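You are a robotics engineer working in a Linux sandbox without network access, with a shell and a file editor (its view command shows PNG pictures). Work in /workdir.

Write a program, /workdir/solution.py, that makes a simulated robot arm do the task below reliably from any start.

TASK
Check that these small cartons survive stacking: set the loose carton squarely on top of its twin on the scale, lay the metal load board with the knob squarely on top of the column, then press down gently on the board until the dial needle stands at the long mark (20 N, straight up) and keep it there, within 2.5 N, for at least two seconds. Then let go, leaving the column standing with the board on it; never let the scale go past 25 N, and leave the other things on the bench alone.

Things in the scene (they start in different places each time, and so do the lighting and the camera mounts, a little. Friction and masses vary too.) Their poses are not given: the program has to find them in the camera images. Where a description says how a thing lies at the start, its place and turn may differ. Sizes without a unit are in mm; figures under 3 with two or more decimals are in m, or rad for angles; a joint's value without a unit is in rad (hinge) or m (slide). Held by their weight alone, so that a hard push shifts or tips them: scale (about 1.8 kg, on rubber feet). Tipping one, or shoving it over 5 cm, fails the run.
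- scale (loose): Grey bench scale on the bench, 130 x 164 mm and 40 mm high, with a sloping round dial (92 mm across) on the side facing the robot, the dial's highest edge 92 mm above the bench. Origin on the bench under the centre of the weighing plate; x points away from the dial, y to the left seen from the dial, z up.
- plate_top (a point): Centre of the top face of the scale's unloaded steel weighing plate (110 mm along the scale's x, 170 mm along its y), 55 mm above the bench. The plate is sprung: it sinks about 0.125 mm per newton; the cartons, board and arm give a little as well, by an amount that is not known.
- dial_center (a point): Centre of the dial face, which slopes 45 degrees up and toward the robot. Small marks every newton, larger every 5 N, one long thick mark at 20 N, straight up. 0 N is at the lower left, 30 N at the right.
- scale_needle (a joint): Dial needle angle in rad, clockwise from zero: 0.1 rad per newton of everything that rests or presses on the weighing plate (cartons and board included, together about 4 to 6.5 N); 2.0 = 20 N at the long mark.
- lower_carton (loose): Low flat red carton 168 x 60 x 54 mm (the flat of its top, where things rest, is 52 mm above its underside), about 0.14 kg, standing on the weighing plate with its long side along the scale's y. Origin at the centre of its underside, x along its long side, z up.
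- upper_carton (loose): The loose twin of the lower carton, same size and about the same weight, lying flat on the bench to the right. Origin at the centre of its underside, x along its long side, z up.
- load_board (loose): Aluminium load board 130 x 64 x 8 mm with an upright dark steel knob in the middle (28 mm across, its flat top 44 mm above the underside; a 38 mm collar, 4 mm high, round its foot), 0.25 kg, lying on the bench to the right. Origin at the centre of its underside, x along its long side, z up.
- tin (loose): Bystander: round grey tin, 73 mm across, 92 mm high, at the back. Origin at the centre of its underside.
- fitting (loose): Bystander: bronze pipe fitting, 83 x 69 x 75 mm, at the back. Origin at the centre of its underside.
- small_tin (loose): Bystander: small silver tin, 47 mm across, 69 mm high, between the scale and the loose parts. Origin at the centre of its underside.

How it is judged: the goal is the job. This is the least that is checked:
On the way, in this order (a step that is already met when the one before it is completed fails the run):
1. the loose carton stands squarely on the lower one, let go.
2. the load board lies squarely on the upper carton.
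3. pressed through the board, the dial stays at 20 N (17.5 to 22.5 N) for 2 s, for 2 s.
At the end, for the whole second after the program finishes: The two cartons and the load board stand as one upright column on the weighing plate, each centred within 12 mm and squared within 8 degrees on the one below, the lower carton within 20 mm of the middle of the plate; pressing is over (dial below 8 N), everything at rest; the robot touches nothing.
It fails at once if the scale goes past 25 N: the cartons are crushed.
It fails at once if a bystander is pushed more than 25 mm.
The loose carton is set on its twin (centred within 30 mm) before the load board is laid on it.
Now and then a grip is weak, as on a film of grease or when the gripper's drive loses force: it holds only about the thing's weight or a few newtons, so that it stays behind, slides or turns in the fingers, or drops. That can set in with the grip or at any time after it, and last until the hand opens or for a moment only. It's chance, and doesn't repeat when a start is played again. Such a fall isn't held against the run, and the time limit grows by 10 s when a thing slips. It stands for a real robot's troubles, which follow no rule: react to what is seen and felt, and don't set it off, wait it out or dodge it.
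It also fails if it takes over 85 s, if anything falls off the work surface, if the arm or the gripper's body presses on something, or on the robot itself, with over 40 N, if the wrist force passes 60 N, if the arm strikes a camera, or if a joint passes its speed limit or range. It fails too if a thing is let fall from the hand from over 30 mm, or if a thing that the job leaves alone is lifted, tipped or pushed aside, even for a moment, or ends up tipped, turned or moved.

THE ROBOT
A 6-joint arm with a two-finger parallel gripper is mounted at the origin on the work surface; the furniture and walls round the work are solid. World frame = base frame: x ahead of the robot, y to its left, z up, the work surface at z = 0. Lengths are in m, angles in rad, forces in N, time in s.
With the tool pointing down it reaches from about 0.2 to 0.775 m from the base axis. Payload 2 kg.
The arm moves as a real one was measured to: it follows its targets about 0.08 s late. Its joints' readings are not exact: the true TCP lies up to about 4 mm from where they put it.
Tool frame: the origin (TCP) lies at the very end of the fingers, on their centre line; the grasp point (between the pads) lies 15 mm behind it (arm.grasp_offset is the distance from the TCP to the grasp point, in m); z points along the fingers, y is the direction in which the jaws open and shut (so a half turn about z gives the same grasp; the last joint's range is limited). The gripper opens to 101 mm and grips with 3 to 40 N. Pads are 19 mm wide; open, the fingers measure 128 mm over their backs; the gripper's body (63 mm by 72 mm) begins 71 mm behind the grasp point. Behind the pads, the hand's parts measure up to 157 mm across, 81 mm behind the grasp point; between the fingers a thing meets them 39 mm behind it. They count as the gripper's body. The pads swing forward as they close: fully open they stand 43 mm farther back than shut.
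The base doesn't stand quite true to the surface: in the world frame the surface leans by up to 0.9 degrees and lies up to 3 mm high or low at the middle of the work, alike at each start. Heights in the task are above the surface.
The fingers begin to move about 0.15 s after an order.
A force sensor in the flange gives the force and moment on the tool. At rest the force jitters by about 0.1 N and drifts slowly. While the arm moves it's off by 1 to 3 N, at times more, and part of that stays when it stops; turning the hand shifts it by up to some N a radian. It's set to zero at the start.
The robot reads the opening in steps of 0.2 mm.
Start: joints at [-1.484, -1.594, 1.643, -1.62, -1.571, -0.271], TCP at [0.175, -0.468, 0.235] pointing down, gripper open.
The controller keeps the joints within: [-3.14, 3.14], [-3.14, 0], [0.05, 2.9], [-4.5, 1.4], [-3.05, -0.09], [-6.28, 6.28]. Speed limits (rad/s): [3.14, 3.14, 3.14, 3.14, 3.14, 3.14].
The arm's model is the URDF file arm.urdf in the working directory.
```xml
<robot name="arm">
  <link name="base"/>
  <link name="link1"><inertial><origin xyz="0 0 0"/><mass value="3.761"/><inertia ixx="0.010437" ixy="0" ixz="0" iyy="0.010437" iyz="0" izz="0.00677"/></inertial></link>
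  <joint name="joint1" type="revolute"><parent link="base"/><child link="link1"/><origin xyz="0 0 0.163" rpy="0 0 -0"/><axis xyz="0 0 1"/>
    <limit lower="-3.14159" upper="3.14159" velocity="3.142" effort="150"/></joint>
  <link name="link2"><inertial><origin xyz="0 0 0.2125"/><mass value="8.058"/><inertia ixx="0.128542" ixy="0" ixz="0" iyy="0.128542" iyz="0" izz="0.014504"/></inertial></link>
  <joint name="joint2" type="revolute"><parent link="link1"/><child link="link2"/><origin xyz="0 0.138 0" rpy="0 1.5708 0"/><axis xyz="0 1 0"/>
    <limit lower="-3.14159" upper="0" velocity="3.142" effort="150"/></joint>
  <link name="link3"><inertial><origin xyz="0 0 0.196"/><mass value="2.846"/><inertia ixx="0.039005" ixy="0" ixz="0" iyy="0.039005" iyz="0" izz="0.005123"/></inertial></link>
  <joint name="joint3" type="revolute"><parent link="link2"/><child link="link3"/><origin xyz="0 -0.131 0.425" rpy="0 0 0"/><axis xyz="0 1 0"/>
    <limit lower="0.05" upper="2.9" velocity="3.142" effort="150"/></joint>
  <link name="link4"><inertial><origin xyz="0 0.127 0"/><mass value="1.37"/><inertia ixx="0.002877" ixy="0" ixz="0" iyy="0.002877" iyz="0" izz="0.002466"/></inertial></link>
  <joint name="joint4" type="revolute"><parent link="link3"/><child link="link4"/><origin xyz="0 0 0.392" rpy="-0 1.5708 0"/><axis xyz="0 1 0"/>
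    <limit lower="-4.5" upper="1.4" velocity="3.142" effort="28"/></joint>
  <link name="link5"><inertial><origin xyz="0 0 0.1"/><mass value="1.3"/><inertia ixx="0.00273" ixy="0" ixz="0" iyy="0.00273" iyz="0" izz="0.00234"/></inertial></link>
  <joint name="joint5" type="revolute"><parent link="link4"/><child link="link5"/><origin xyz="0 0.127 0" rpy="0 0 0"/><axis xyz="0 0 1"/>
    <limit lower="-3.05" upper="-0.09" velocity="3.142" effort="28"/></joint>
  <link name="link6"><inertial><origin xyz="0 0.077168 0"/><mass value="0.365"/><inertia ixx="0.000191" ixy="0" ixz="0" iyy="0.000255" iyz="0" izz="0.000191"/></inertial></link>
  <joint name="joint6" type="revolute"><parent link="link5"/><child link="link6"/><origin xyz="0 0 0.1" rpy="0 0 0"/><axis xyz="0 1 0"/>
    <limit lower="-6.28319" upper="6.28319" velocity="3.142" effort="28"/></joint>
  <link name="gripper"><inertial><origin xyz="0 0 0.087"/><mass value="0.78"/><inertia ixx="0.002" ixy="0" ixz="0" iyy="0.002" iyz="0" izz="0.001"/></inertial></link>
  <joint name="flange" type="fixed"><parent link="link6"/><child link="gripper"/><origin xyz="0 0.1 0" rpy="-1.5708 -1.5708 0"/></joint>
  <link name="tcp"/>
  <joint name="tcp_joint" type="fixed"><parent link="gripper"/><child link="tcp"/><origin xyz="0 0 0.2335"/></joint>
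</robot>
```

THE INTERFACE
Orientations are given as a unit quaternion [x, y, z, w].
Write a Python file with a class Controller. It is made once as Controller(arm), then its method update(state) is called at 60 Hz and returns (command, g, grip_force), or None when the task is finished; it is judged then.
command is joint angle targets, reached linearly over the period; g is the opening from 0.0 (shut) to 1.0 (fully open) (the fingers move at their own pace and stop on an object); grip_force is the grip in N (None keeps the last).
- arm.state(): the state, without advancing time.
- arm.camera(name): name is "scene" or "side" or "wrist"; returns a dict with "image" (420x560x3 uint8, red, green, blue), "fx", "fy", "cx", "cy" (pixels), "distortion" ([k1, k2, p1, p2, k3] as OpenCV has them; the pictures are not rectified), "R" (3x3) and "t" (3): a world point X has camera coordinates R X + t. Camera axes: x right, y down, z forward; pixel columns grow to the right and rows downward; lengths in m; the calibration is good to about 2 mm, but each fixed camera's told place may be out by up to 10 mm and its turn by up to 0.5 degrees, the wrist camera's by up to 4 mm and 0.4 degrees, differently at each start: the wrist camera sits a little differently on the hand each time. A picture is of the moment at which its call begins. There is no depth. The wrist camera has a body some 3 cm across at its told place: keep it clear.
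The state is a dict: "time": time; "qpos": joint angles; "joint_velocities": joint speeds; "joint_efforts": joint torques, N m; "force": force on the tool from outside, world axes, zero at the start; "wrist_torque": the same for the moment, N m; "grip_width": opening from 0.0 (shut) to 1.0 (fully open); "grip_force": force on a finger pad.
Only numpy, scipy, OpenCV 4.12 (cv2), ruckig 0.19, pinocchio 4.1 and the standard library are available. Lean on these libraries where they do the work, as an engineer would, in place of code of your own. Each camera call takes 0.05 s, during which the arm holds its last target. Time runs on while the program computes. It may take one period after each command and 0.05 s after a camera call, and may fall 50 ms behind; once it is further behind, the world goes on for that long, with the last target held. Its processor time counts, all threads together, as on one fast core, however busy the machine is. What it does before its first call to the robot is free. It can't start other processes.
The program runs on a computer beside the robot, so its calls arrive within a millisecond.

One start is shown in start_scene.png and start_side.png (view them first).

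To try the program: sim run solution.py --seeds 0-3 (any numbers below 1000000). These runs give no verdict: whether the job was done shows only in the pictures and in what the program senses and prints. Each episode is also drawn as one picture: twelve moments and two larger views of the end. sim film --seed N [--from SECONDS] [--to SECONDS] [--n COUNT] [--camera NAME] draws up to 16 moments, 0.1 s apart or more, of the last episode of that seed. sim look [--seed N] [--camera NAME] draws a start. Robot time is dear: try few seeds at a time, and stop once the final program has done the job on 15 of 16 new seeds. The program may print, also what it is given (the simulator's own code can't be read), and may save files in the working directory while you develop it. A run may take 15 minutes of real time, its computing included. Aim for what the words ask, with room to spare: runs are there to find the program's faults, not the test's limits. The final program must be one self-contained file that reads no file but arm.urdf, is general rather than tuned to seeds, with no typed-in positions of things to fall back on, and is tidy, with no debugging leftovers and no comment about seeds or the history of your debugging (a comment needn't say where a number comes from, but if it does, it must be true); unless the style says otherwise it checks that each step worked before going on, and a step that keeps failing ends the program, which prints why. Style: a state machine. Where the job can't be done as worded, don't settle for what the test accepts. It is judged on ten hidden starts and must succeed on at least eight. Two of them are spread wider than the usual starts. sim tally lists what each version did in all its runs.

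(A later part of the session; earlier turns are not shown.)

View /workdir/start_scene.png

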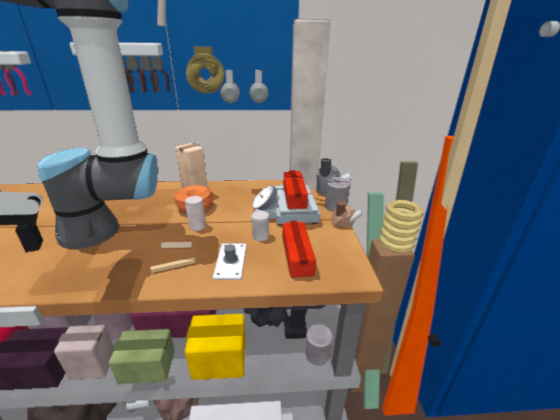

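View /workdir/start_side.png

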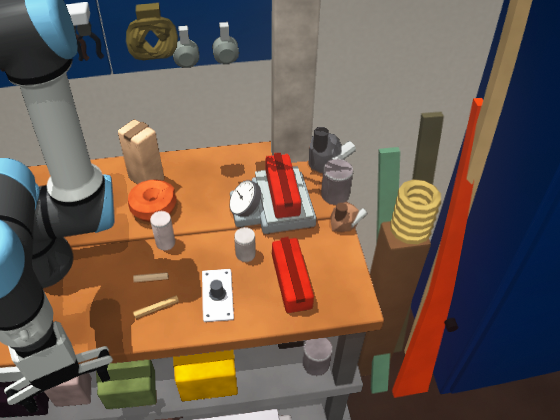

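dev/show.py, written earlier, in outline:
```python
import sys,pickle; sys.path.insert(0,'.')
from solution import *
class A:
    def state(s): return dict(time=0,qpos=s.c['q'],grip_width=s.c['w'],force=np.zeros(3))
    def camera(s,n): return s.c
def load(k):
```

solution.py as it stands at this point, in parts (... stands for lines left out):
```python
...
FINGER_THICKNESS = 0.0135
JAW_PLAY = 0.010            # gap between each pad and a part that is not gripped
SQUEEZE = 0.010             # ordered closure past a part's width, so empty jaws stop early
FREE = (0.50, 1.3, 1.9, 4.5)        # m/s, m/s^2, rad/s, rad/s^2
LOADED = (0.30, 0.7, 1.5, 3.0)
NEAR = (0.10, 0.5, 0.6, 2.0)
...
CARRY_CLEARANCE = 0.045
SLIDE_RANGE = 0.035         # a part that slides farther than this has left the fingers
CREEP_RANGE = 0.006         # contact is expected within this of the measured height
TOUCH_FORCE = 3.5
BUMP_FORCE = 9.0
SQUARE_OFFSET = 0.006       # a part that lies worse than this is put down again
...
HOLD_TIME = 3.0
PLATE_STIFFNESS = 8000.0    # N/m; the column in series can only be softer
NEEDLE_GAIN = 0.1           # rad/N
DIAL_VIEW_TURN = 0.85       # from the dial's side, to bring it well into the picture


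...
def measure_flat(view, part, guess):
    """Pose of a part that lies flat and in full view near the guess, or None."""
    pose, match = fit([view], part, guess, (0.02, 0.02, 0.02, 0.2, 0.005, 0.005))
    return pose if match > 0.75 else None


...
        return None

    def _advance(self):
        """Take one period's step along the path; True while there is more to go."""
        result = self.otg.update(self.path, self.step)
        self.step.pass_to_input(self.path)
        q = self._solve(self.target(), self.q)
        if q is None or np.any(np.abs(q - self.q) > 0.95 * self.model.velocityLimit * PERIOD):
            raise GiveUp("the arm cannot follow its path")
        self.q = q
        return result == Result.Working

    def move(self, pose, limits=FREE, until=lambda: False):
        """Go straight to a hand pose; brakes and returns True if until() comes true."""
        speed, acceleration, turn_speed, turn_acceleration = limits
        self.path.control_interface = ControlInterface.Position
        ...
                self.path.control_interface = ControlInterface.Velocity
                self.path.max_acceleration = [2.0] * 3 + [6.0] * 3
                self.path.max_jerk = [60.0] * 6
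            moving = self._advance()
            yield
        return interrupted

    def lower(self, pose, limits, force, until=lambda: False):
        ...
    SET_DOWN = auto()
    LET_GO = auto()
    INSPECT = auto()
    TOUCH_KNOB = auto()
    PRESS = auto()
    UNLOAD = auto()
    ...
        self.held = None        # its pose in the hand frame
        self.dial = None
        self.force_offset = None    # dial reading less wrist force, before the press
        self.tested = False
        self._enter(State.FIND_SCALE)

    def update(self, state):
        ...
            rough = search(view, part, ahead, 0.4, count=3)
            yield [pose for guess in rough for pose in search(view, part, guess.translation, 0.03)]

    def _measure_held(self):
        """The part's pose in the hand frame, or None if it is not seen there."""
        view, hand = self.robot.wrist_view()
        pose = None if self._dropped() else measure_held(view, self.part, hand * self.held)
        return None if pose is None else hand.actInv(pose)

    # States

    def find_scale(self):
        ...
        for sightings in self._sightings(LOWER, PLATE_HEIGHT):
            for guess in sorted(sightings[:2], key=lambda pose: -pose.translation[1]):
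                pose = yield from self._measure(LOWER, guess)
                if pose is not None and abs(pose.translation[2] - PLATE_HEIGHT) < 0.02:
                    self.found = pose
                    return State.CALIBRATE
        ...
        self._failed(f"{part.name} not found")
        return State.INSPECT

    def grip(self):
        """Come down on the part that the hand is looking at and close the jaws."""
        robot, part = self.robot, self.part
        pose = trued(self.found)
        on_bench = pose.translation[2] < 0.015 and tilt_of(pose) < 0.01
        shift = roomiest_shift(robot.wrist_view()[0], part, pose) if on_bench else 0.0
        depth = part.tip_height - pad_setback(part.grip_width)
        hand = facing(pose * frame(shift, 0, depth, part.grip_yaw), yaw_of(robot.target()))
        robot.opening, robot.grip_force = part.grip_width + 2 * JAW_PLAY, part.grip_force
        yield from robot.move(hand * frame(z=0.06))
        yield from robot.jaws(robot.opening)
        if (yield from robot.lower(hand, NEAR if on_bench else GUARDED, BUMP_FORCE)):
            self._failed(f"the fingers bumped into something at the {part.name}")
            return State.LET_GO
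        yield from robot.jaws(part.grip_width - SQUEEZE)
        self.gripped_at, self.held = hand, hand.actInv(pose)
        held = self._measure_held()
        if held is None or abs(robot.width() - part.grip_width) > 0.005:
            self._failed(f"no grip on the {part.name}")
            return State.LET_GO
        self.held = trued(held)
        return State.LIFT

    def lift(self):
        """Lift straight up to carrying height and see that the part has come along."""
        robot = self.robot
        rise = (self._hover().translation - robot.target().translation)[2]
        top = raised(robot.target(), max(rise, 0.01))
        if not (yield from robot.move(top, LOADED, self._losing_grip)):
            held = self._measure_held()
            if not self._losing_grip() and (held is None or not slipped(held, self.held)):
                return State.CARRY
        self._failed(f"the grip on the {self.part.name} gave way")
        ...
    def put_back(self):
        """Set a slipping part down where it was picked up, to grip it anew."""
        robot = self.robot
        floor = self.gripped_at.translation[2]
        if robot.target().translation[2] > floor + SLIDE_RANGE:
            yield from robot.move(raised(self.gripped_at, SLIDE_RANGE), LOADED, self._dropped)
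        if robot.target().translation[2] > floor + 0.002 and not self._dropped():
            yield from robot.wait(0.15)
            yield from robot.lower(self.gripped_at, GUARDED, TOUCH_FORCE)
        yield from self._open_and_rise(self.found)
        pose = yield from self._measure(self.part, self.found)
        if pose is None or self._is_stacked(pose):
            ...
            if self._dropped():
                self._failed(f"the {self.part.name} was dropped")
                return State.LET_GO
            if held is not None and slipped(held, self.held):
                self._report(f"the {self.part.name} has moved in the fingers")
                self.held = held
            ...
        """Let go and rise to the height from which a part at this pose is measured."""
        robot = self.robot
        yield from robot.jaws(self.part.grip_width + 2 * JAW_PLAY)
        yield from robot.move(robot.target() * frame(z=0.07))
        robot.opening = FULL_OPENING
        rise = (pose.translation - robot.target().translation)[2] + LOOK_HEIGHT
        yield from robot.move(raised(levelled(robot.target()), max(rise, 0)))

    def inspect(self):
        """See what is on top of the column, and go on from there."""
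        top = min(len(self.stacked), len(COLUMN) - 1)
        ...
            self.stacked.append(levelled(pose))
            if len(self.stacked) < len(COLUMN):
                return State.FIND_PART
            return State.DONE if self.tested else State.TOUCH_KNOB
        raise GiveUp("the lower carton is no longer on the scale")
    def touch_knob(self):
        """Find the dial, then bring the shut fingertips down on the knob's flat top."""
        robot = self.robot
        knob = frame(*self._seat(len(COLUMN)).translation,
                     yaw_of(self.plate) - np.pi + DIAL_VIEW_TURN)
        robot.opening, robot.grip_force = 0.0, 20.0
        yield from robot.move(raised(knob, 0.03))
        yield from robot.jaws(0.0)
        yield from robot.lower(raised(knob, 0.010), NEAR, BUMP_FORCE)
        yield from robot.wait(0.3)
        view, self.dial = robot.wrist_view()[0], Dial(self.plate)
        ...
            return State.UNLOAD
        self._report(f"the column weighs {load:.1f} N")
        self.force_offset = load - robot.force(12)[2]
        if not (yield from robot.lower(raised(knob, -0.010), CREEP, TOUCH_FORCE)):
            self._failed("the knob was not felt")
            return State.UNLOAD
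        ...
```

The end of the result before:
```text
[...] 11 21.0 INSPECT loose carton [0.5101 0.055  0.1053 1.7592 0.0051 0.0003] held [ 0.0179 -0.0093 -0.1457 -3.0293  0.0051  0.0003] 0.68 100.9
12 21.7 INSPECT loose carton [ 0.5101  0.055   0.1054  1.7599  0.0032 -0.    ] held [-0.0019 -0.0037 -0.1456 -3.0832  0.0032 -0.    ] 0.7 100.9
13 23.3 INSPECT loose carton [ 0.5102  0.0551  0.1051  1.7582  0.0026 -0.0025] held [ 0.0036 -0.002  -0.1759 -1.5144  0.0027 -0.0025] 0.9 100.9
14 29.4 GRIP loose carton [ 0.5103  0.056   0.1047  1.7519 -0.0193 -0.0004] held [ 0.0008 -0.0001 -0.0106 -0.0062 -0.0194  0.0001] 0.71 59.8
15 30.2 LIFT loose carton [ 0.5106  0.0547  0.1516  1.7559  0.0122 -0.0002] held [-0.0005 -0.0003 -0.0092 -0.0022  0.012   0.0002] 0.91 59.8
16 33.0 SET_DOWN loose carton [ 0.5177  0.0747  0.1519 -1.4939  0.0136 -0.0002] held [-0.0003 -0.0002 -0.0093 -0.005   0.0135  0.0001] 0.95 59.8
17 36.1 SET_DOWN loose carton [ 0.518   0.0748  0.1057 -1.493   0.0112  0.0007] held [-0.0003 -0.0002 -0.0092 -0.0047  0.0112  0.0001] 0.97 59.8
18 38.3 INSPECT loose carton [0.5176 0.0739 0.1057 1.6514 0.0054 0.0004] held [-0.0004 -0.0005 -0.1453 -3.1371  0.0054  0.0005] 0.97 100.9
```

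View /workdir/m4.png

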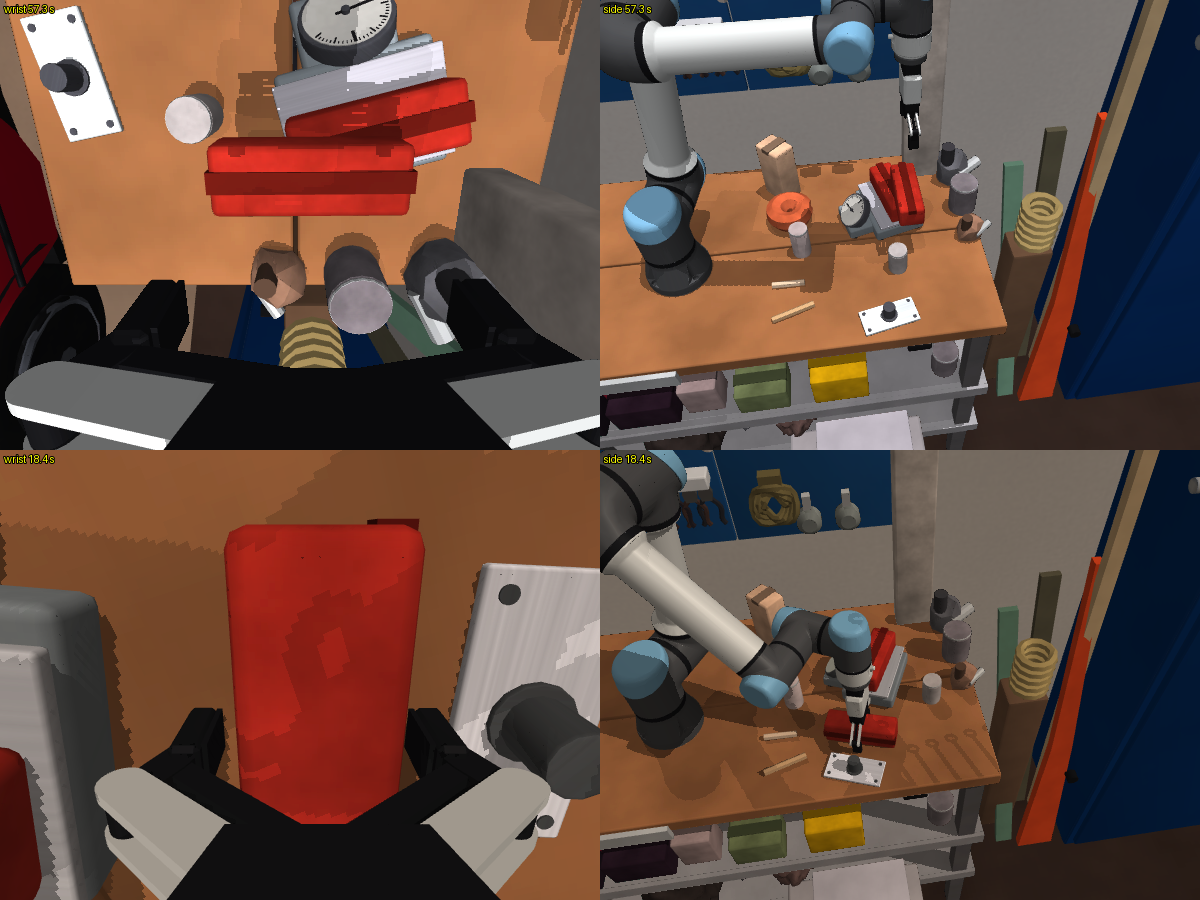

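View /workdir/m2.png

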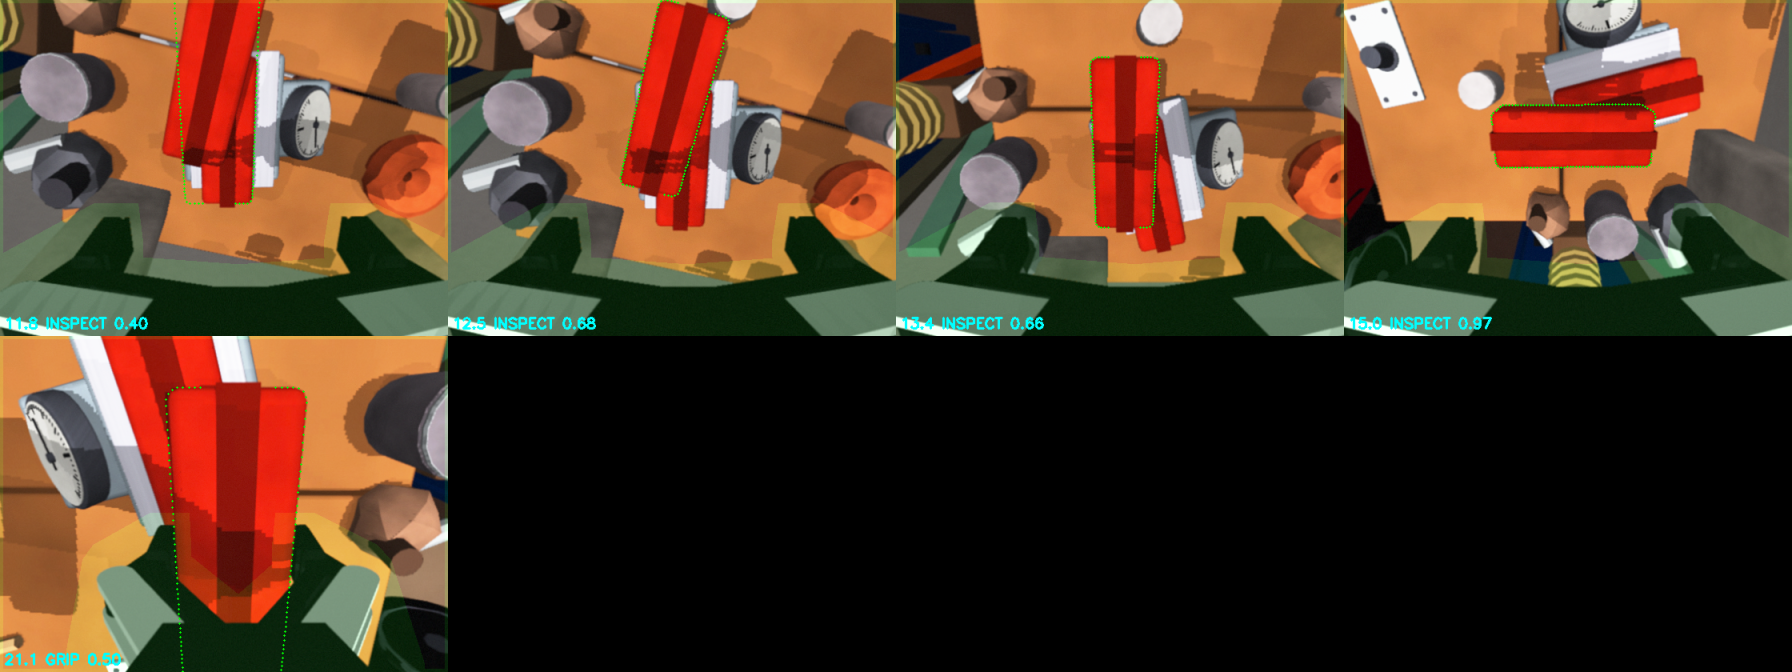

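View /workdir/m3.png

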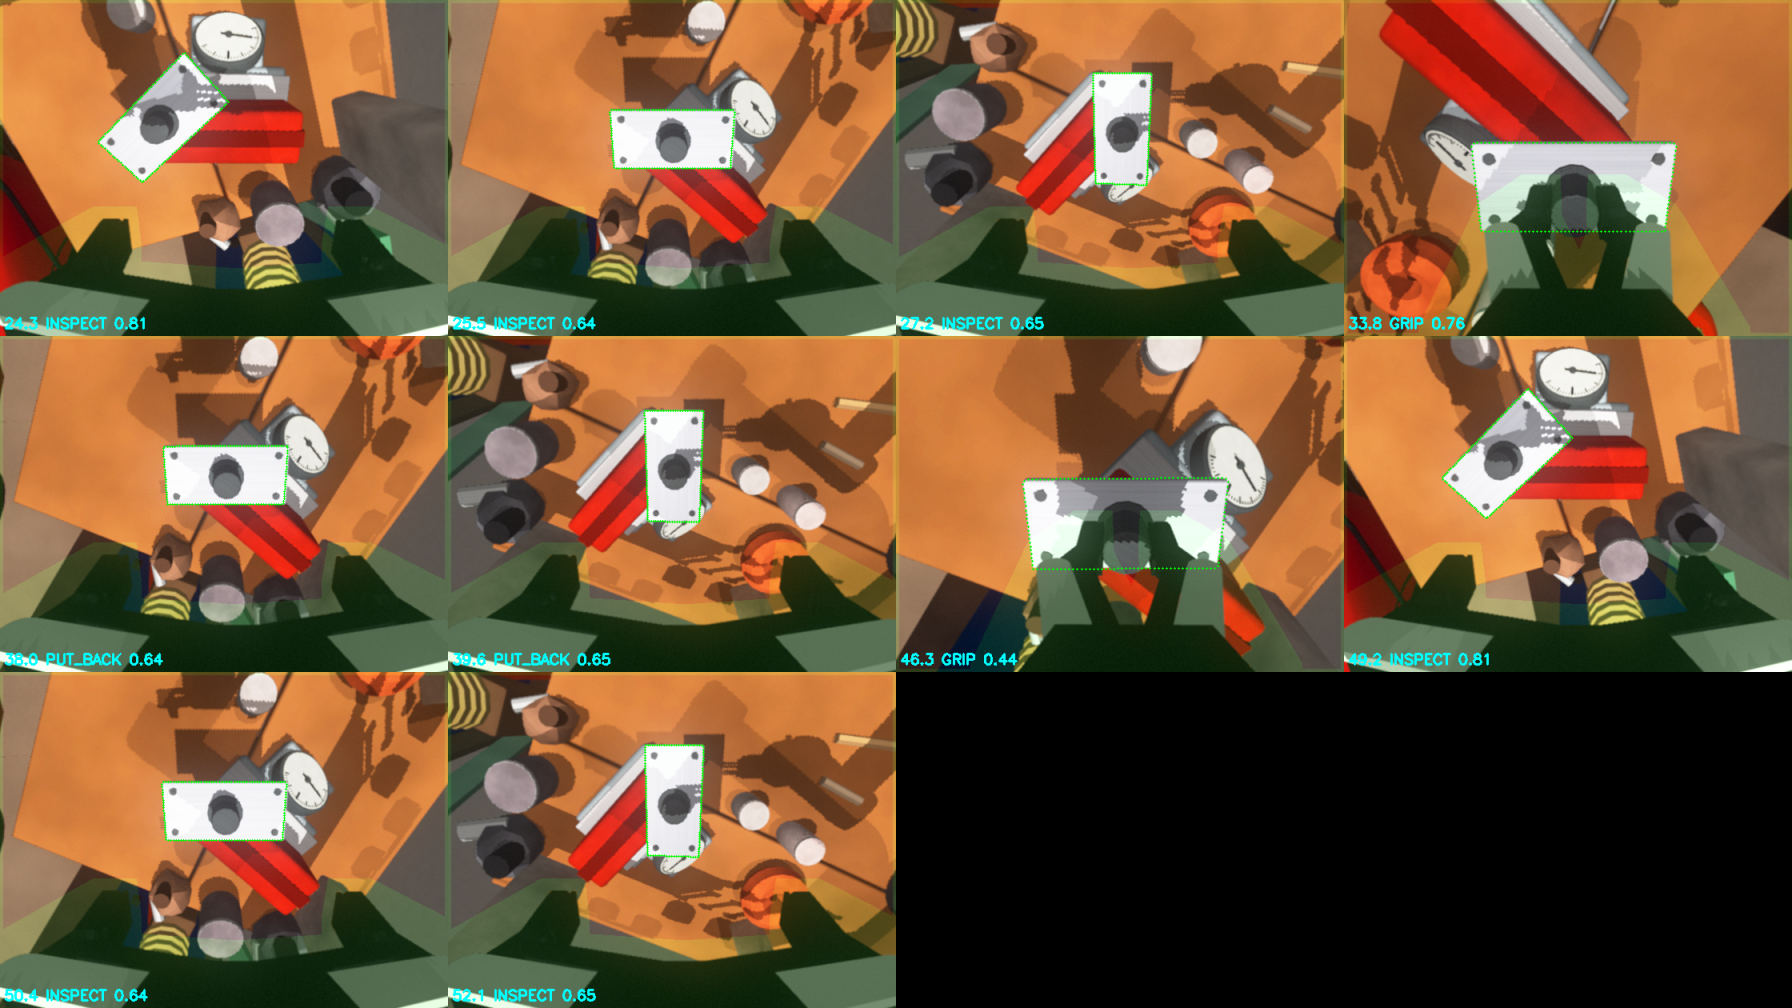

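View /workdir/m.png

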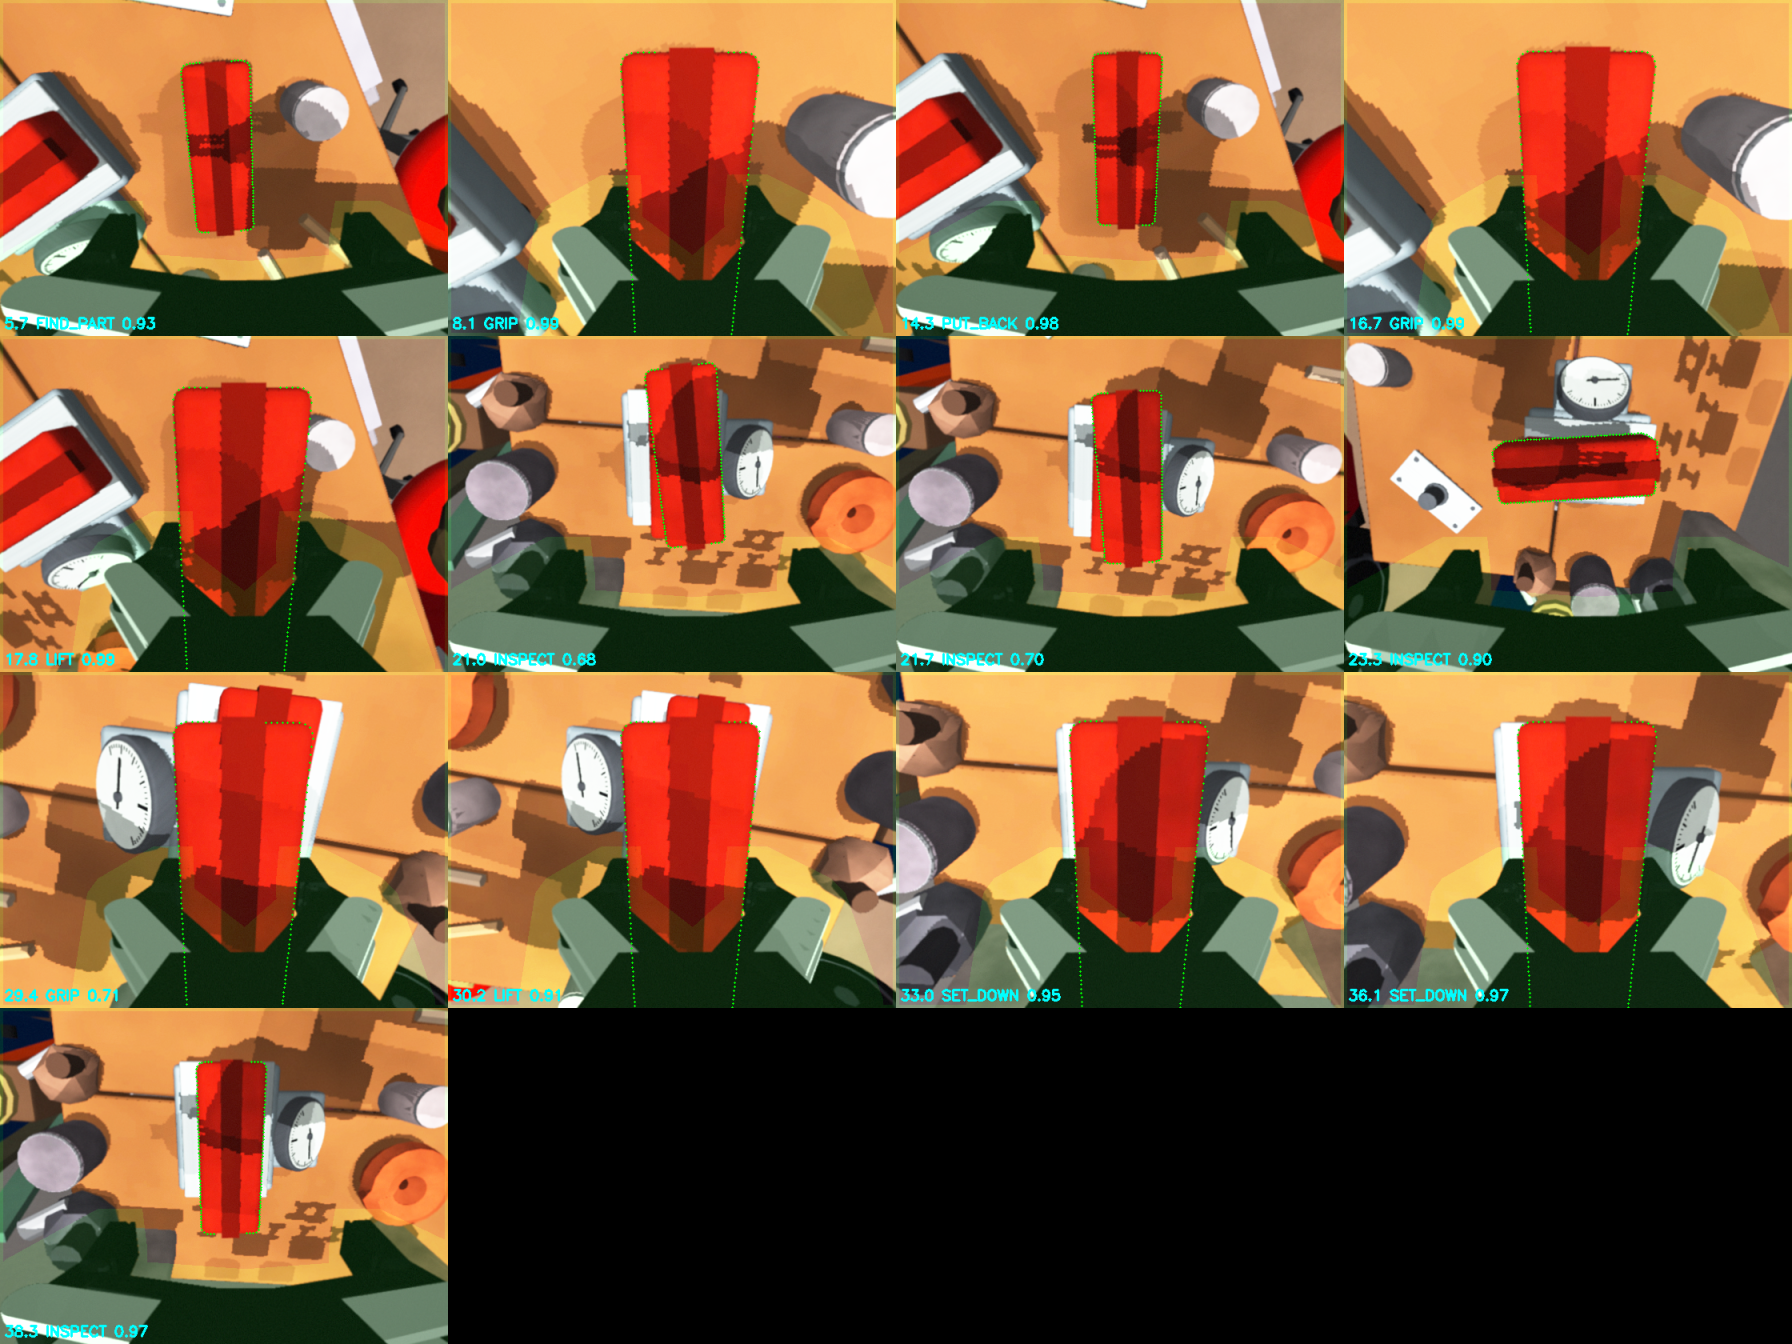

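```bash
cd /workdir; python - <<'E'
exec(open('dev/ed.py').read())
rep("return pose if match > 0.75 else None","return pose if match > 0.62 else None")
rep('''        q = self._solve(self.target(), self.q)
        if q is None or np.any(np.abs(q - self.q) > 0.95 * self.model.velocityLimit * PERIOD):
            raise GiveUp("the arm cannot follow its path")
        self.q = q
        return result == Result.Working
''','''        q = self._solve(self.target(), self.q)
        if q is None:
            raise GiveUp("the path leaves the arm's reach")
        haste = np.max(np.abs(q - self.q) / (0.85 * self.model.velocityLimit * PERIOD))
        for self.q in np.linspace(self.q, q, int(haste) + 2)[1:]:
            yield
        return result == Result.Working
''')
rep('''"""Take one period's step along the path; True while there is more to go."""''','''"""Take one step along the path, slowly enough for the joints; True if more follow."""''')
rep("            moving = self._advance()\n            yield\n","            moving = yield from self._advance()\n")
rep("FREE = (0.50, 1.3, 1.9, 4.5) ","FREE = (0.45, 1.3, 1.8, 4.5) ")
between("    def grip(self):","    def lift(self)",'''    def grip(self):
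        """Come down on the part that the hand is looking at and close the jaws."""
        robot, part, pose = self.robot, self.part, trued(self.found)
        if pose.translation[2] < -HEIGHT_DOUBT:     # its narrower side only seems farther away
            raise GiveUp(f"the {part.name} has tipped over and cannot be righted")
        on_bench = pose.translation[2] < HEIGHT_DOUBT and tilt_of(pose) < 0.01
        shift = roomiest_shift(robot.wrist_view()[0], part, pose) if on_bench else 0.0
        depth = part.tip_height - pad_setback(part.grip_width)
        hand = facing(pose * frame(shift, 0, depth, part.grip_yaw), part.camera_side)
        robot.opening, robot.grip_force = part.grip_width + 2 * JAW_PLAY, part.grip_force
        yield from robot.move(hand * frame(z=0.05))
        yield from robot.jaws(robot.opening)
        if (yield from robot.lower(hand, NEAR if on_bench else GUARDED, BUMP_FORCE)):
            self._failed(f"the fingers bumped into something at the {part.name}")
            return State.LET_GO
        yield from robot.jaws(part.grip_width - SQUEEZE)
        if abs(robot.width() - part.grip_width) > 0.005:
            self._failed(f"no grip on the {part.name}")
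            return State.LET_GO
        self.gripped_at, self.held = hand, hand.actInv(pose)
        self.held = trued(self._measure_held())
        return State.LIFT

''')
between("    def _measure_held","    # States",'''    def _measure_held(self):
        """The part's pose in the hand frame; the last known one if its outline cannot be seen."""
        view, hand = self.robot.wrist_view()
        pose = None if self._dropped() else measure_held(view, self.part, hand * self.held)
        return self.held if pose is None else hand.actInv(pose)

''')
rep('''            held = self._measure_held()
            if not self._losing_grip() and (held is None or not slipped(held, self.held)):
''','''            if not slipped(self._measure_held(), self.held) and not self._losing_grip():
''')
rep("if held is not None and slipped(held, self.held):","if slipped(held, self.held):")
between("        floor = self.gripped_at","        yield from self._open_and_rise(self.found)",'''        above = raised(self.gripped_at, SLIDE_RANGE)
        if robot.target().translation[2] > above.translation[2]:
            yield from robot.move(above, LOADED, self._dropped)
        yield from robot.wait(0.15)
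        sunk = max((self.held.translation - self._measure_held().translation)[2], 0)
        release = raised(self.gripped_at, sunk + 0.003)     # the bench is too hard to feel for
        if robot.target().translation[2] > release.translation[2]:
            yield from robot.lower(release, GUARDED, TOUCH_FORCE, self._dropped)
''')
between("        yield from robot.move(robot.target() * frame(z=0.07))","    def inspect",'''        height = pose.translation[2] + LOOK_HEIGHT
        if robot.target().translation[2] < height - 0.05:
            yield from robot.move(robot.target() * frame(z=0.06))
        robot.opening = FULL_OPENING
        rise = max(height - robot.target().translation[2], 0)
        yield from robot.move(raised(levelled(robot.target()), rise))

''')
rep("TOUCH_FORCE = ","HEIGHT_DOUBT = 0.014        # a measured height is right to well within this\nTOUCH_FORCE = ")
rep("PLATE_HEIGHT) < 0.02:","PLATE_HEIGHT) < 1.5 * HEIGHT_DOUBT:")
rep('''        knob = frame(*self._seat(len(COLUMN)).translation,
                     yaw_of(self.plate) - np.pi + DIAL_VIEW_TURN)
''','''        turn = DIAL_VIEW_TURNS[self.presses % len(DIAL_VIEW_TURNS)]
        knob = frame(*self._seat(len(COLUMN)).translation, yaw_of(self.plate) - np.pi + turn)
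        self.presses += 1
''')
rep("DIAL_VIEW_TURN = 0.85       # from the dial's side, to bring it well into the picture","DIAL_VIEW_TURNS = (0.85, -0.6, 1.3)     # of the camera from the dial's side, one for each try")
rep("        self.tested = False\n","        self.presses = 0\n        self.tested = False\n")
rep("raised(knob, 0.010), NEAR","raised(knob, HEIGHT_DOUBT), NEAR")
rep("raised(knob, -0.010), CREEP","raised(knob, -HEIGHT_DOUBT), CREEP")
E
python - <<'E'
import sys,glob,time; sys.path.insert(0,'dev')
from show import *
import solution
m0=solution.minimize
def mm(*a,**k):
    global B; B=m0(*a,**k); return B
solution.minimize=mm
out=[]
for f in glob.glob('data/r_*[0-9].pkl'):
    d,view=load(f[7:-4])
    I=[i for i,c in enumerate(d['shots']) if c['st'] in('TOUCH_KNOB','PRESS')]
    if len(I)<3: continue
    D=Dial(frame(*d['plate'])); v=view(I[0])[0]; D.locate(v); T=np.array([l[0] for l in d['log']])
    R=np.array([(D.read(view(i)[0]),np.mean([l[2][2] for l in d['log'][np.searchsorted(T,d['shots'][i]['time'])-4:][:4]])+d['off']) for i in I])
    print(f,round(-B.fun,2),B.nfev,vector(frame(*d['plate']).actInv(D.pose))[:4],R[1],R[-1],R.max(0))
    g=np.arange(-100,100)*.0005; out.append(sample(view(I[-1])[0].image,v.project(transform(D.pose,D._face_points(*np.meshgrid(g,-g)))))[...,::-1].astype('u1'))
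cv2.imwrite('m.png',np.hstack(out[:9]))
E
sed -n '/^class Controller/,$p' solution.py
```

View /workdir/m.png

```text
data/r_80000.pkl 0.84 127 [-0.0954 -0.0055 -0.0038  0.0387] [12.9775 12.1886] [19.7915 19.2798] [19.7993 19.3158]
data/r_4553.pkl 0.84 108 [-0.1013  0.0081 -0.0063 -0.0296] [12.2149 11.8092] [19.845  19.9172] [19.8464 19.9686]
data/r_10258.pkl 0.84 105 [-0.0989  0.0002 -0.0059  0.0427] [12.3954 12.0769] [19.7974 19.246 ] [19.802 19.348]
data/r_14588.pkl 0.81 99 [-0.1039  0.0038 -0.007  -0.0176] [12.316 12.433] [19.7923 19.3827] [19.7963 19.4786]
data/r_92144.pkl 0.85 152 [-0.0949 -0.0009 -0.0065  0.0383] [11.4685 11.6402] [19.7763 19.5124] [19.7852 19.5829]
data/r_49734.pkl 0.83 102 [-0.1033 -0.0004 -0.0076  0.0348] [12.2549 12.0439] [19.7962 19.1939] [19.7963 19.3051]
data/r_19148.pkl 0.83 113 [-0.1028 -0.0047 -0.0036  0.0441] [12.4632 12.1009] [19.8746 19.0699] [19.8802 19.1877]
data/r_69643.pkl 0.83 160 [-0.1051  0.0026 -0.0055 -0.0373] [11.6607 11.8026] [19.8021 19.7541] [19.8096 19.8378]
data/r_16010.pkl 0.86 139 [-0.0941 -0.0018 -0.0056  0.0477] [11.9681 11.9217] [19.8314 20.2822] [19.8435 20.4625]
data/r_5927.pkl 0.77 116 [-0.0943 -0.007  -0.0048  0.0529] [11.5937 12.1532] [19.8233 20.3097] [19.8233 20.4322]
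class Controller:
    """Each state is a generator method of the same name that returns the next state."""

    def __init__(self, arm):
        self.robot = Robot(arm)
        self.failures = Counter()
        self.plate = None       # where the lower carton first stood, turned as the scale
        self.stacked = []       # measured poses of the parts that stand squarely in the column
        self.found = None       # where the part in work was last seen at rest
        self.gripped_at = None  # the hand's pose when it closed on it
        self.held = None        # its pose in the hand frame
        self.dial = None
        self.force_offset = None    # dial reading less wrist force, before the press
        self.presses = 0
        self.tested = False
        self._enter(State.FIND_SCALE)

    def update(self, state):
        self.robot.sense(state)
        while self.state is not State.DONE:
            try:
                next(self.activity)
                return self.robot.command()
            except StopIteration as finished:
                self._enter(finished.value)
            except GiveUp as reason:
                self._report(f"giving up in {self.state.name}: {reason}")
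                self.state = State.DONE
        return None

    def _enter(self, state):
        self.state = state
        self._report(state.name)
        if state is not State.DONE:
            self.activity = getattr(self, state.name.lower())()

    def _report(self, text):
        print(f"{self.robot.state['time']:5.1f} s  {text}")

    def _failed(self, reason):
        self._report(reason)
        self.failures[reason] += 1
        if self.failures[reason] >= MAX_TRIES:
            raise GiveUp(f"{reason}, {MAX_TRIES} times")

    @property
    def part(self):
        """The lowest part that is not yet in its place."""
        return COLUMN[len(self.stacked)]

    def _seat(self, level):
        """Where the part of this level of the column belongs."""
        if level == 0:
            return self.plate * frame(yaw=-np.pi / 2)
        return raised(self.stacked[level - 1], COLUMN[level - 1].height)

    def _is_stacked(self, pose):
        return any(np.linalg.norm(pose.translation - other.translation) < 0.025
                   for other in self.stacked)

    def _dropped(self):
        return self.robot.width() < self.part.grip_width - 0.6 * SQUEEZE

    def _losing_grip(self):
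        return self._dropped() or self.robot.state["grip_force"] < 0.6 * self.part.grip_force

    # Looking

    def _look_from(self, hand):
        if not self.robot.reaches(hand):
            return None
        yield from self.robot.move(hand)
        yield from self.robot.wait(0.2)
        return self.robot.wrist_view()[0]

    @staticmethod
    def _viewpoint(part, pose):
        above = raised(levelled(pose), LOOK_HEIGHT)
        return facing(above * frame(yaw=part.grip_yaw), part.camera_side)

    def _measure(self, part, guess):
        """Measure a resting part from right above it; returns its pose, or None."""
        level = guess.translation[2]
        for _ in range(3):
            view = yield from self._look_from(self._viewpoint(part, guess))
            rough = view and search(view, part, guess.translation, 0.08)
            if not rough:
                return None
            pose = measure_flat(view, part, rough[0])
            seen = rough[0] if pose is None else pose
            offset, turn = misfit(seen, guess)
            guess = frame(*seen.translation[:2], level, yaw_of(seen))
            if offset < 0.02 and turn < 0.25:
                break
        if pose is not None:
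            return pose

        above = raised(self.robot.target(), 0.03)
        turn = np.copysign(np.pi / 2, wrap(HOME_YAW - np.pi / 4 - yaw_of(above)))
        other = yield from self._look_from(above * frame(yaw=turn))
        views = [view] if other is None else [view, other]
        for view in views:
            self._hide_column(view, part)
        return measure_fallen(views, part, guess)

    def _hide_column(self, view, part):
        """Leave out the stacked parts below this one that could be taken for it."""
        for other, pose in zip(COLUMN[:COLUMN.index(part)], self.stacked):
            if other.colour == part.colour:
                view.hide(transform(pose, other.points), margin=2)

    def _sightings(self, part, height):
        """Rough poses at which the fixed cameras may see a part that is not in the column."""
        for camera in ("side", "scene"):
            view = self.robot.fixed_view(camera)
            self._hide_column(view, part)
            ahead = [np.mean(REACH), 0, height]
            rough = search(view, part, ahead, 0.4, count=3)
            yield [pose for guess in rough for pose in search(view, part, guess.translation, 0.03)]

    def _measure_held(self):
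        """The part's pose in the hand frame; the last known one if its outline cannot be seen."""
        view, hand = self.robot.wrist_view()
        pose = None if self._dropped() else measure_held(view, self.part, hand * self.held)
        return self.held if pose is None else hand.actInv(pose)

    # States

    def find_scale(self):
        """Find the lower carton: the one on the left, standing at the plate's height."""
        for sightings in self._sightings(LOWER, PLATE_HEIGHT):
            for guess in sorted(sightings[:2], key=lambda pose: -pose.translation[1]):
                pose = yield from self._measure(LOWER, guess)
                if pose is not None and abs(pose.translation[2] - PLATE_HEIGHT) < 1.5 * HEIGHT_DOUBT:
                    self.found = pose
                    return State.CALIBRATE
        self._failed("no carton seen on the scale")
        return State.FIND_SCALE

    def calibrate(self):
        """Measure the lower carton again after a quarter turn: this shows the camera's offset."""
        first, hand = self.found, self.robot.hand()
        view = yield from self._look_from(self.robot.target() * frame(yaw=-np.pi / 2))
        second = view and measure_flat(view, LOWER, first)
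        if second is not None:
            turn = (hand.rotation - self.robot.hand().rotation)[:2, :2]
            error = np.r_[np.linalg.solve(turn, (second.translation - first.translation)[:2]), 0]
            if np.linalg.norm(error) < 0.012:
                self.robot.camera_error += error
                lower = frame(*(hand.rotation @ error)) * levelled(first)
                self.plate = facing(lower * frame(yaw=np.pi / 2), 0.0)
                self.stacked = [lower]
                return State.FIND_PART
        self._failed("two looks at the lower carton disagree")
        return State.FIND_SCALE

    def find_part(self):
        """Find the next part on the bench."""
        part = self.part
        for sightings in self._sightings(part, 0.0):
            for guess in sightings:
                pose = yield from self._measure(part, guess)
                if pose is not None and not self._is_stacked(pose):
                    self.found = pose
                    return State.GRIP
        self._failed(f"{part.name} not found")
        return State.INSPECT

    def grip(self):
        """Come down on the part that the hand is looking at and close the jaws."""
        robot, part, pose = self.robot, self.part, trued(self.found)
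        if pose.translation[2] < -HEIGHT_DOUBT:     # its narrower side only seems farther away
            raise GiveUp(f"the {part.name} has tipped over and cannot be righted")
        on_bench = pose.translation[2] < HEIGHT_DOUBT and tilt_of(pose) < 0.01
        shift = roomiest_shift(robot.wrist_view()[0], part, pose) if on_bench else 0.0
        depth = part.tip_height - pad_setback(part.grip_width)
        hand = facing(pose * frame(shift, 0, depth, part.grip_yaw), part.camera_side)
        robot.opening, robot.grip_force = part.grip_width + 2 * JAW_PLAY, part.grip_force
        yield from robot.move(hand * frame(z=0.05))
        yield from robot.jaws(robot.opening)
        if (yield from robot.lower(hand, NEAR if on_bench else GUARDED, BUMP_FORCE)):
            self._failed(f"the fingers bumped into something at the {part.name}")
            return State.LET_GO
        yield from robot.jaws(part.grip_width - SQUEEZE)
        if abs(robot.width() - part.grip_width) > 0.005:
            self._failed(f"no grip on the {part.name}")
            return State.LET_GO
        self.gripped_at, self.held = hand, hand.actInv(pose)
        self.held = trued(self._measure_held())
        return State.LIFT

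    def lift(self):
        """Lift straight up to carrying height and see that the part has come along."""
        robot = self.robot
        rise = (self._hover().translation - robot.target().translation)[2]
        top = raised(robot.target(), max(rise, 0.01))
        if not (yield from robot.move(top, LOADED, self._losing_grip)):
            if not slipped(self._measure_held(), self.held) and not self._losing_grip():
                return State.CARRY
        self._failed(f"the grip on the {self.part.name} gave way")
        return State.PUT_BACK

    def put_back(self):
        """Set a slipping part down where it was picked up, to grip it anew."""
        robot = self.robot
        above = raised(self.gripped_at, SLIDE_RANGE)
        if robot.target().translation[2] > above.translation[2]:
            yield from robot.move(above, LOADED, self._dropped)
        yield from robot.wait(0.15)
        sunk = max((self.held.translation - self._measure_held().translation)[2], 0)
        release = raised(self.gripped_at, sunk + 0.003)     # the bench is too hard to feel for
        if robot.target().translation[2] > release.translation[2]:
            yield from robot.lower(release, GUARDED, TOUCH_FORCE, self._dropped)
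        yield from self._open_and_rise(self.found)
        pose = yield from self._measure(self.part, self.found)
        if pose is None or self._is_stacked(pose):
            return State.INSPECT
        self.found = pose
        return State.GRIP

    def carry(self):
        """Take the part over everything on the bench to just above its seat."""
        if (yield from self.robot.move(self._hover(), LOADED, self._dropped)):
            self._failed(f"the {self.part.name} was dropped")
            return State.LET_GO
        yield from self.robot.wait(0.1)
        return State.SET_DOWN

    def _hover(self):
        return raised(self._placing_hand(self._seat(len(self.stacked))), CARRY_CLEARANCE)

    def _placing_hand(self, seat):
        """The hand pose that brings the held part squarely to a seat."""
        hands = [seat * frame(yaw=turn) * self.held.inverse() for turn in (0, np.pi)]
        return min(hands, key=lambda hand: abs(wrap(yaw_of(hand) - self.part.camera_side)))

    def set_down(self):
        """Lower the part until it rests on its seat, following any slip in the fingers."""
        robot, seat = self.robot, self._seat(len(self.stacked))
        touched, start_force = False, robot.force(12)[2]
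        for _ in range(MAX_TRIES):
            held = self._measure_held()
            if self._dropped():
                self._failed(f"the {self.part.name} was dropped")
                return State.LET_GO
            if slipped(held, self.held):
                self._report(f"the {self.part.name} has moved in the fingers")
                self.held = held
            hand = self._placing_hand(seat)
            gap = (robot.target().translation - hand.translation)[2]
            if touched and (gap < CREEP_RANGE or robot.force()[2] - start_force > 1.5 * TOUCH_FORCE):
                return State.LET_GO
            touched = yield from robot.lower(raised(hand, -CREEP_RANGE), GUARDED, TOUCH_FORCE,
                                             self._dropped)
            if not touched:
                return State.LET_GO
        raise GiveUp(f"the {self.part.name} does not come down on its seat")

    def let_go(self):
        """Open the jaws and back out upward."""
        yield from self._open_and_rise(self._seat(len(self.stacked)))
        return State.INSPECT

    def _open_and_rise(self, pose):
        """Let go and rise to the height from which a part at this pose is measured."""
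        robot = self.robot
        yield from robot.jaws(self.part.grip_width + 2 * JAW_PLAY)
        height = pose.translation[2] + LOOK_HEIGHT
        if robot.target().translation[2] < height - 0.05:
            yield from robot.move(robot.target() * frame(z=0.06))
        robot.opening = FULL_OPENING
        rise = max(height - robot.target().translation[2], 0)
        yield from robot.move(raised(levelled(robot.target()), rise))

    def inspect(self):
        """See what is on top of the column, and go on from there."""
        top = min(len(self.stacked), len(COLUMN) - 1)
        for level in range(top, -1, -1):
            part, seat = COLUMN[level], self._seat(level)
            pose = yield from self._measure(part, seat)
            del self.stacked[level:]
            if pose is None or abs(pose.translation[2] - seat.translation[2]) > 0.02:
                continue
            offset, turn = misfit(pose, seat)
            self._report(f"{part.name}: {offset * 1000:.1f} mm and "
                         f"{np.degrees(turn):.1f} degrees off its seat")
            if offset > SQUARE_OFFSET or turn > SQUARE_TURN:
                self._failed(f"the {part.name} does not lie squarely")
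                self.found = pose
                return State.GRIP
            self.stacked.append(levelled(pose))
            if len(self.stacked) < len(COLUMN):
                return State.FIND_PART
            return State.DONE if self.tested else State.TOUCH_KNOB
        raise GiveUp("the lower carton is no longer on the scale")

    def touch_knob(self):
        """Find the dial, then bring the shut fingertips down on the knob's flat top."""
        robot = self.robot
        turn = DIAL_VIEW_TURNS[self.presses % len(DIAL_VIEW_TURNS)]
        knob = frame(*self._seat(len(COLUMN)).translation, yaw_of(self.plate) - np.pi + turn)
        self.presses += 1
        robot.opening, robot.grip_force = 0.0, 20.0
        yield from robot.move(raised(knob, 0.03))
        yield from robot.jaws(0.0)
        yield from robot.lower(raised(knob, HEIGHT_DOUBT), NEAR, BUMP_FORCE)
        yield from robot.wait(0.3)
        view, self.dial = robot.wrist_view()[0], Dial(self.plate)
        load = self.dial.read(view) if self.dial.locate(view) else None
        if load is None or not 2.5 < load < 8:
            self._failed("the dial does not show the column's weight")
            return State.UNLOAD
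        self._report(f"the column weighs {load:.1f} N")
        self.force_offset = load - robot.force(12)[2]
        if not (yield from robot.lower(raised(knob, -HEIGHT_DOUBT), CREEP, TOUCH_FORCE)):
            self._failed("the knob was not felt")
            return State.UNLOAD
        return State.PRESS

    def press(self):
        """Step down by the dial until it shows the test load, and keep it there."""
        robot = self.robot
        deadline, steady = robot.state["time"] + 15, []
        while robot.state["time"] < deadline:
            yield from robot.wait(0.12)
            felt = robot.force()[2] + self.force_offset
            load = self.dial.read(robot.wrist_view()[0])
            if load is None or felt - load > 4.5:
                self._failed("the dial and the force sensor disagree")
                return State.UNLOAD
            error = TEST_LOAD - load
            steady = steady + [(robot.state["time"], load)] if abs(error) < LOAD_BAND else []
            if steady and steady[-1][0] - steady[0][0] >= HOLD_TIME:
                times, loads = zip(*steady)
                self._report(f"held {min(loads):.1f} to {max(loads):.1f} N "
                             f"for {times[-1] - times[0]:.1f} s")
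                self.tested = True
                return State.UNLOAD
            if abs(error) > 0.25:
                step = np.clip(0.7 * error / PLATE_STIFFNESS, -0.0006, 0.0006)
                yield from robot.move(raised(robot.target(), -step), CREEP)
        self._failed("the load did not settle")
        return State.UNLOAD

    def unload(self):
        """Ease off the knob and rise clear of it."""
        robot = self.robot
        yield from robot.move(raised(robot.target(), 0.006), CREEP)
        yield from robot.move(raised(robot.target(), 0.04), NEAR)
        yield from robot.jaws(FULL_OPENING)
        return State.INSPECT


def misfit(pose, seat):
    """Level distance and turn (up to half turns) between two poses."""
    return (np.linalg.norm((pose.translation - seat.translation)[:2]),
            abs(wrap(yaw_of(pose) - yaw_of(seat), np.pi)))


def slipped(now, before):
    change = before.actInv(now)
    return (np.linalg.norm(change.translation) > 0.004
            or np.linalg.norm(pin.log3(change.rotation)) > np.radians(5))
```

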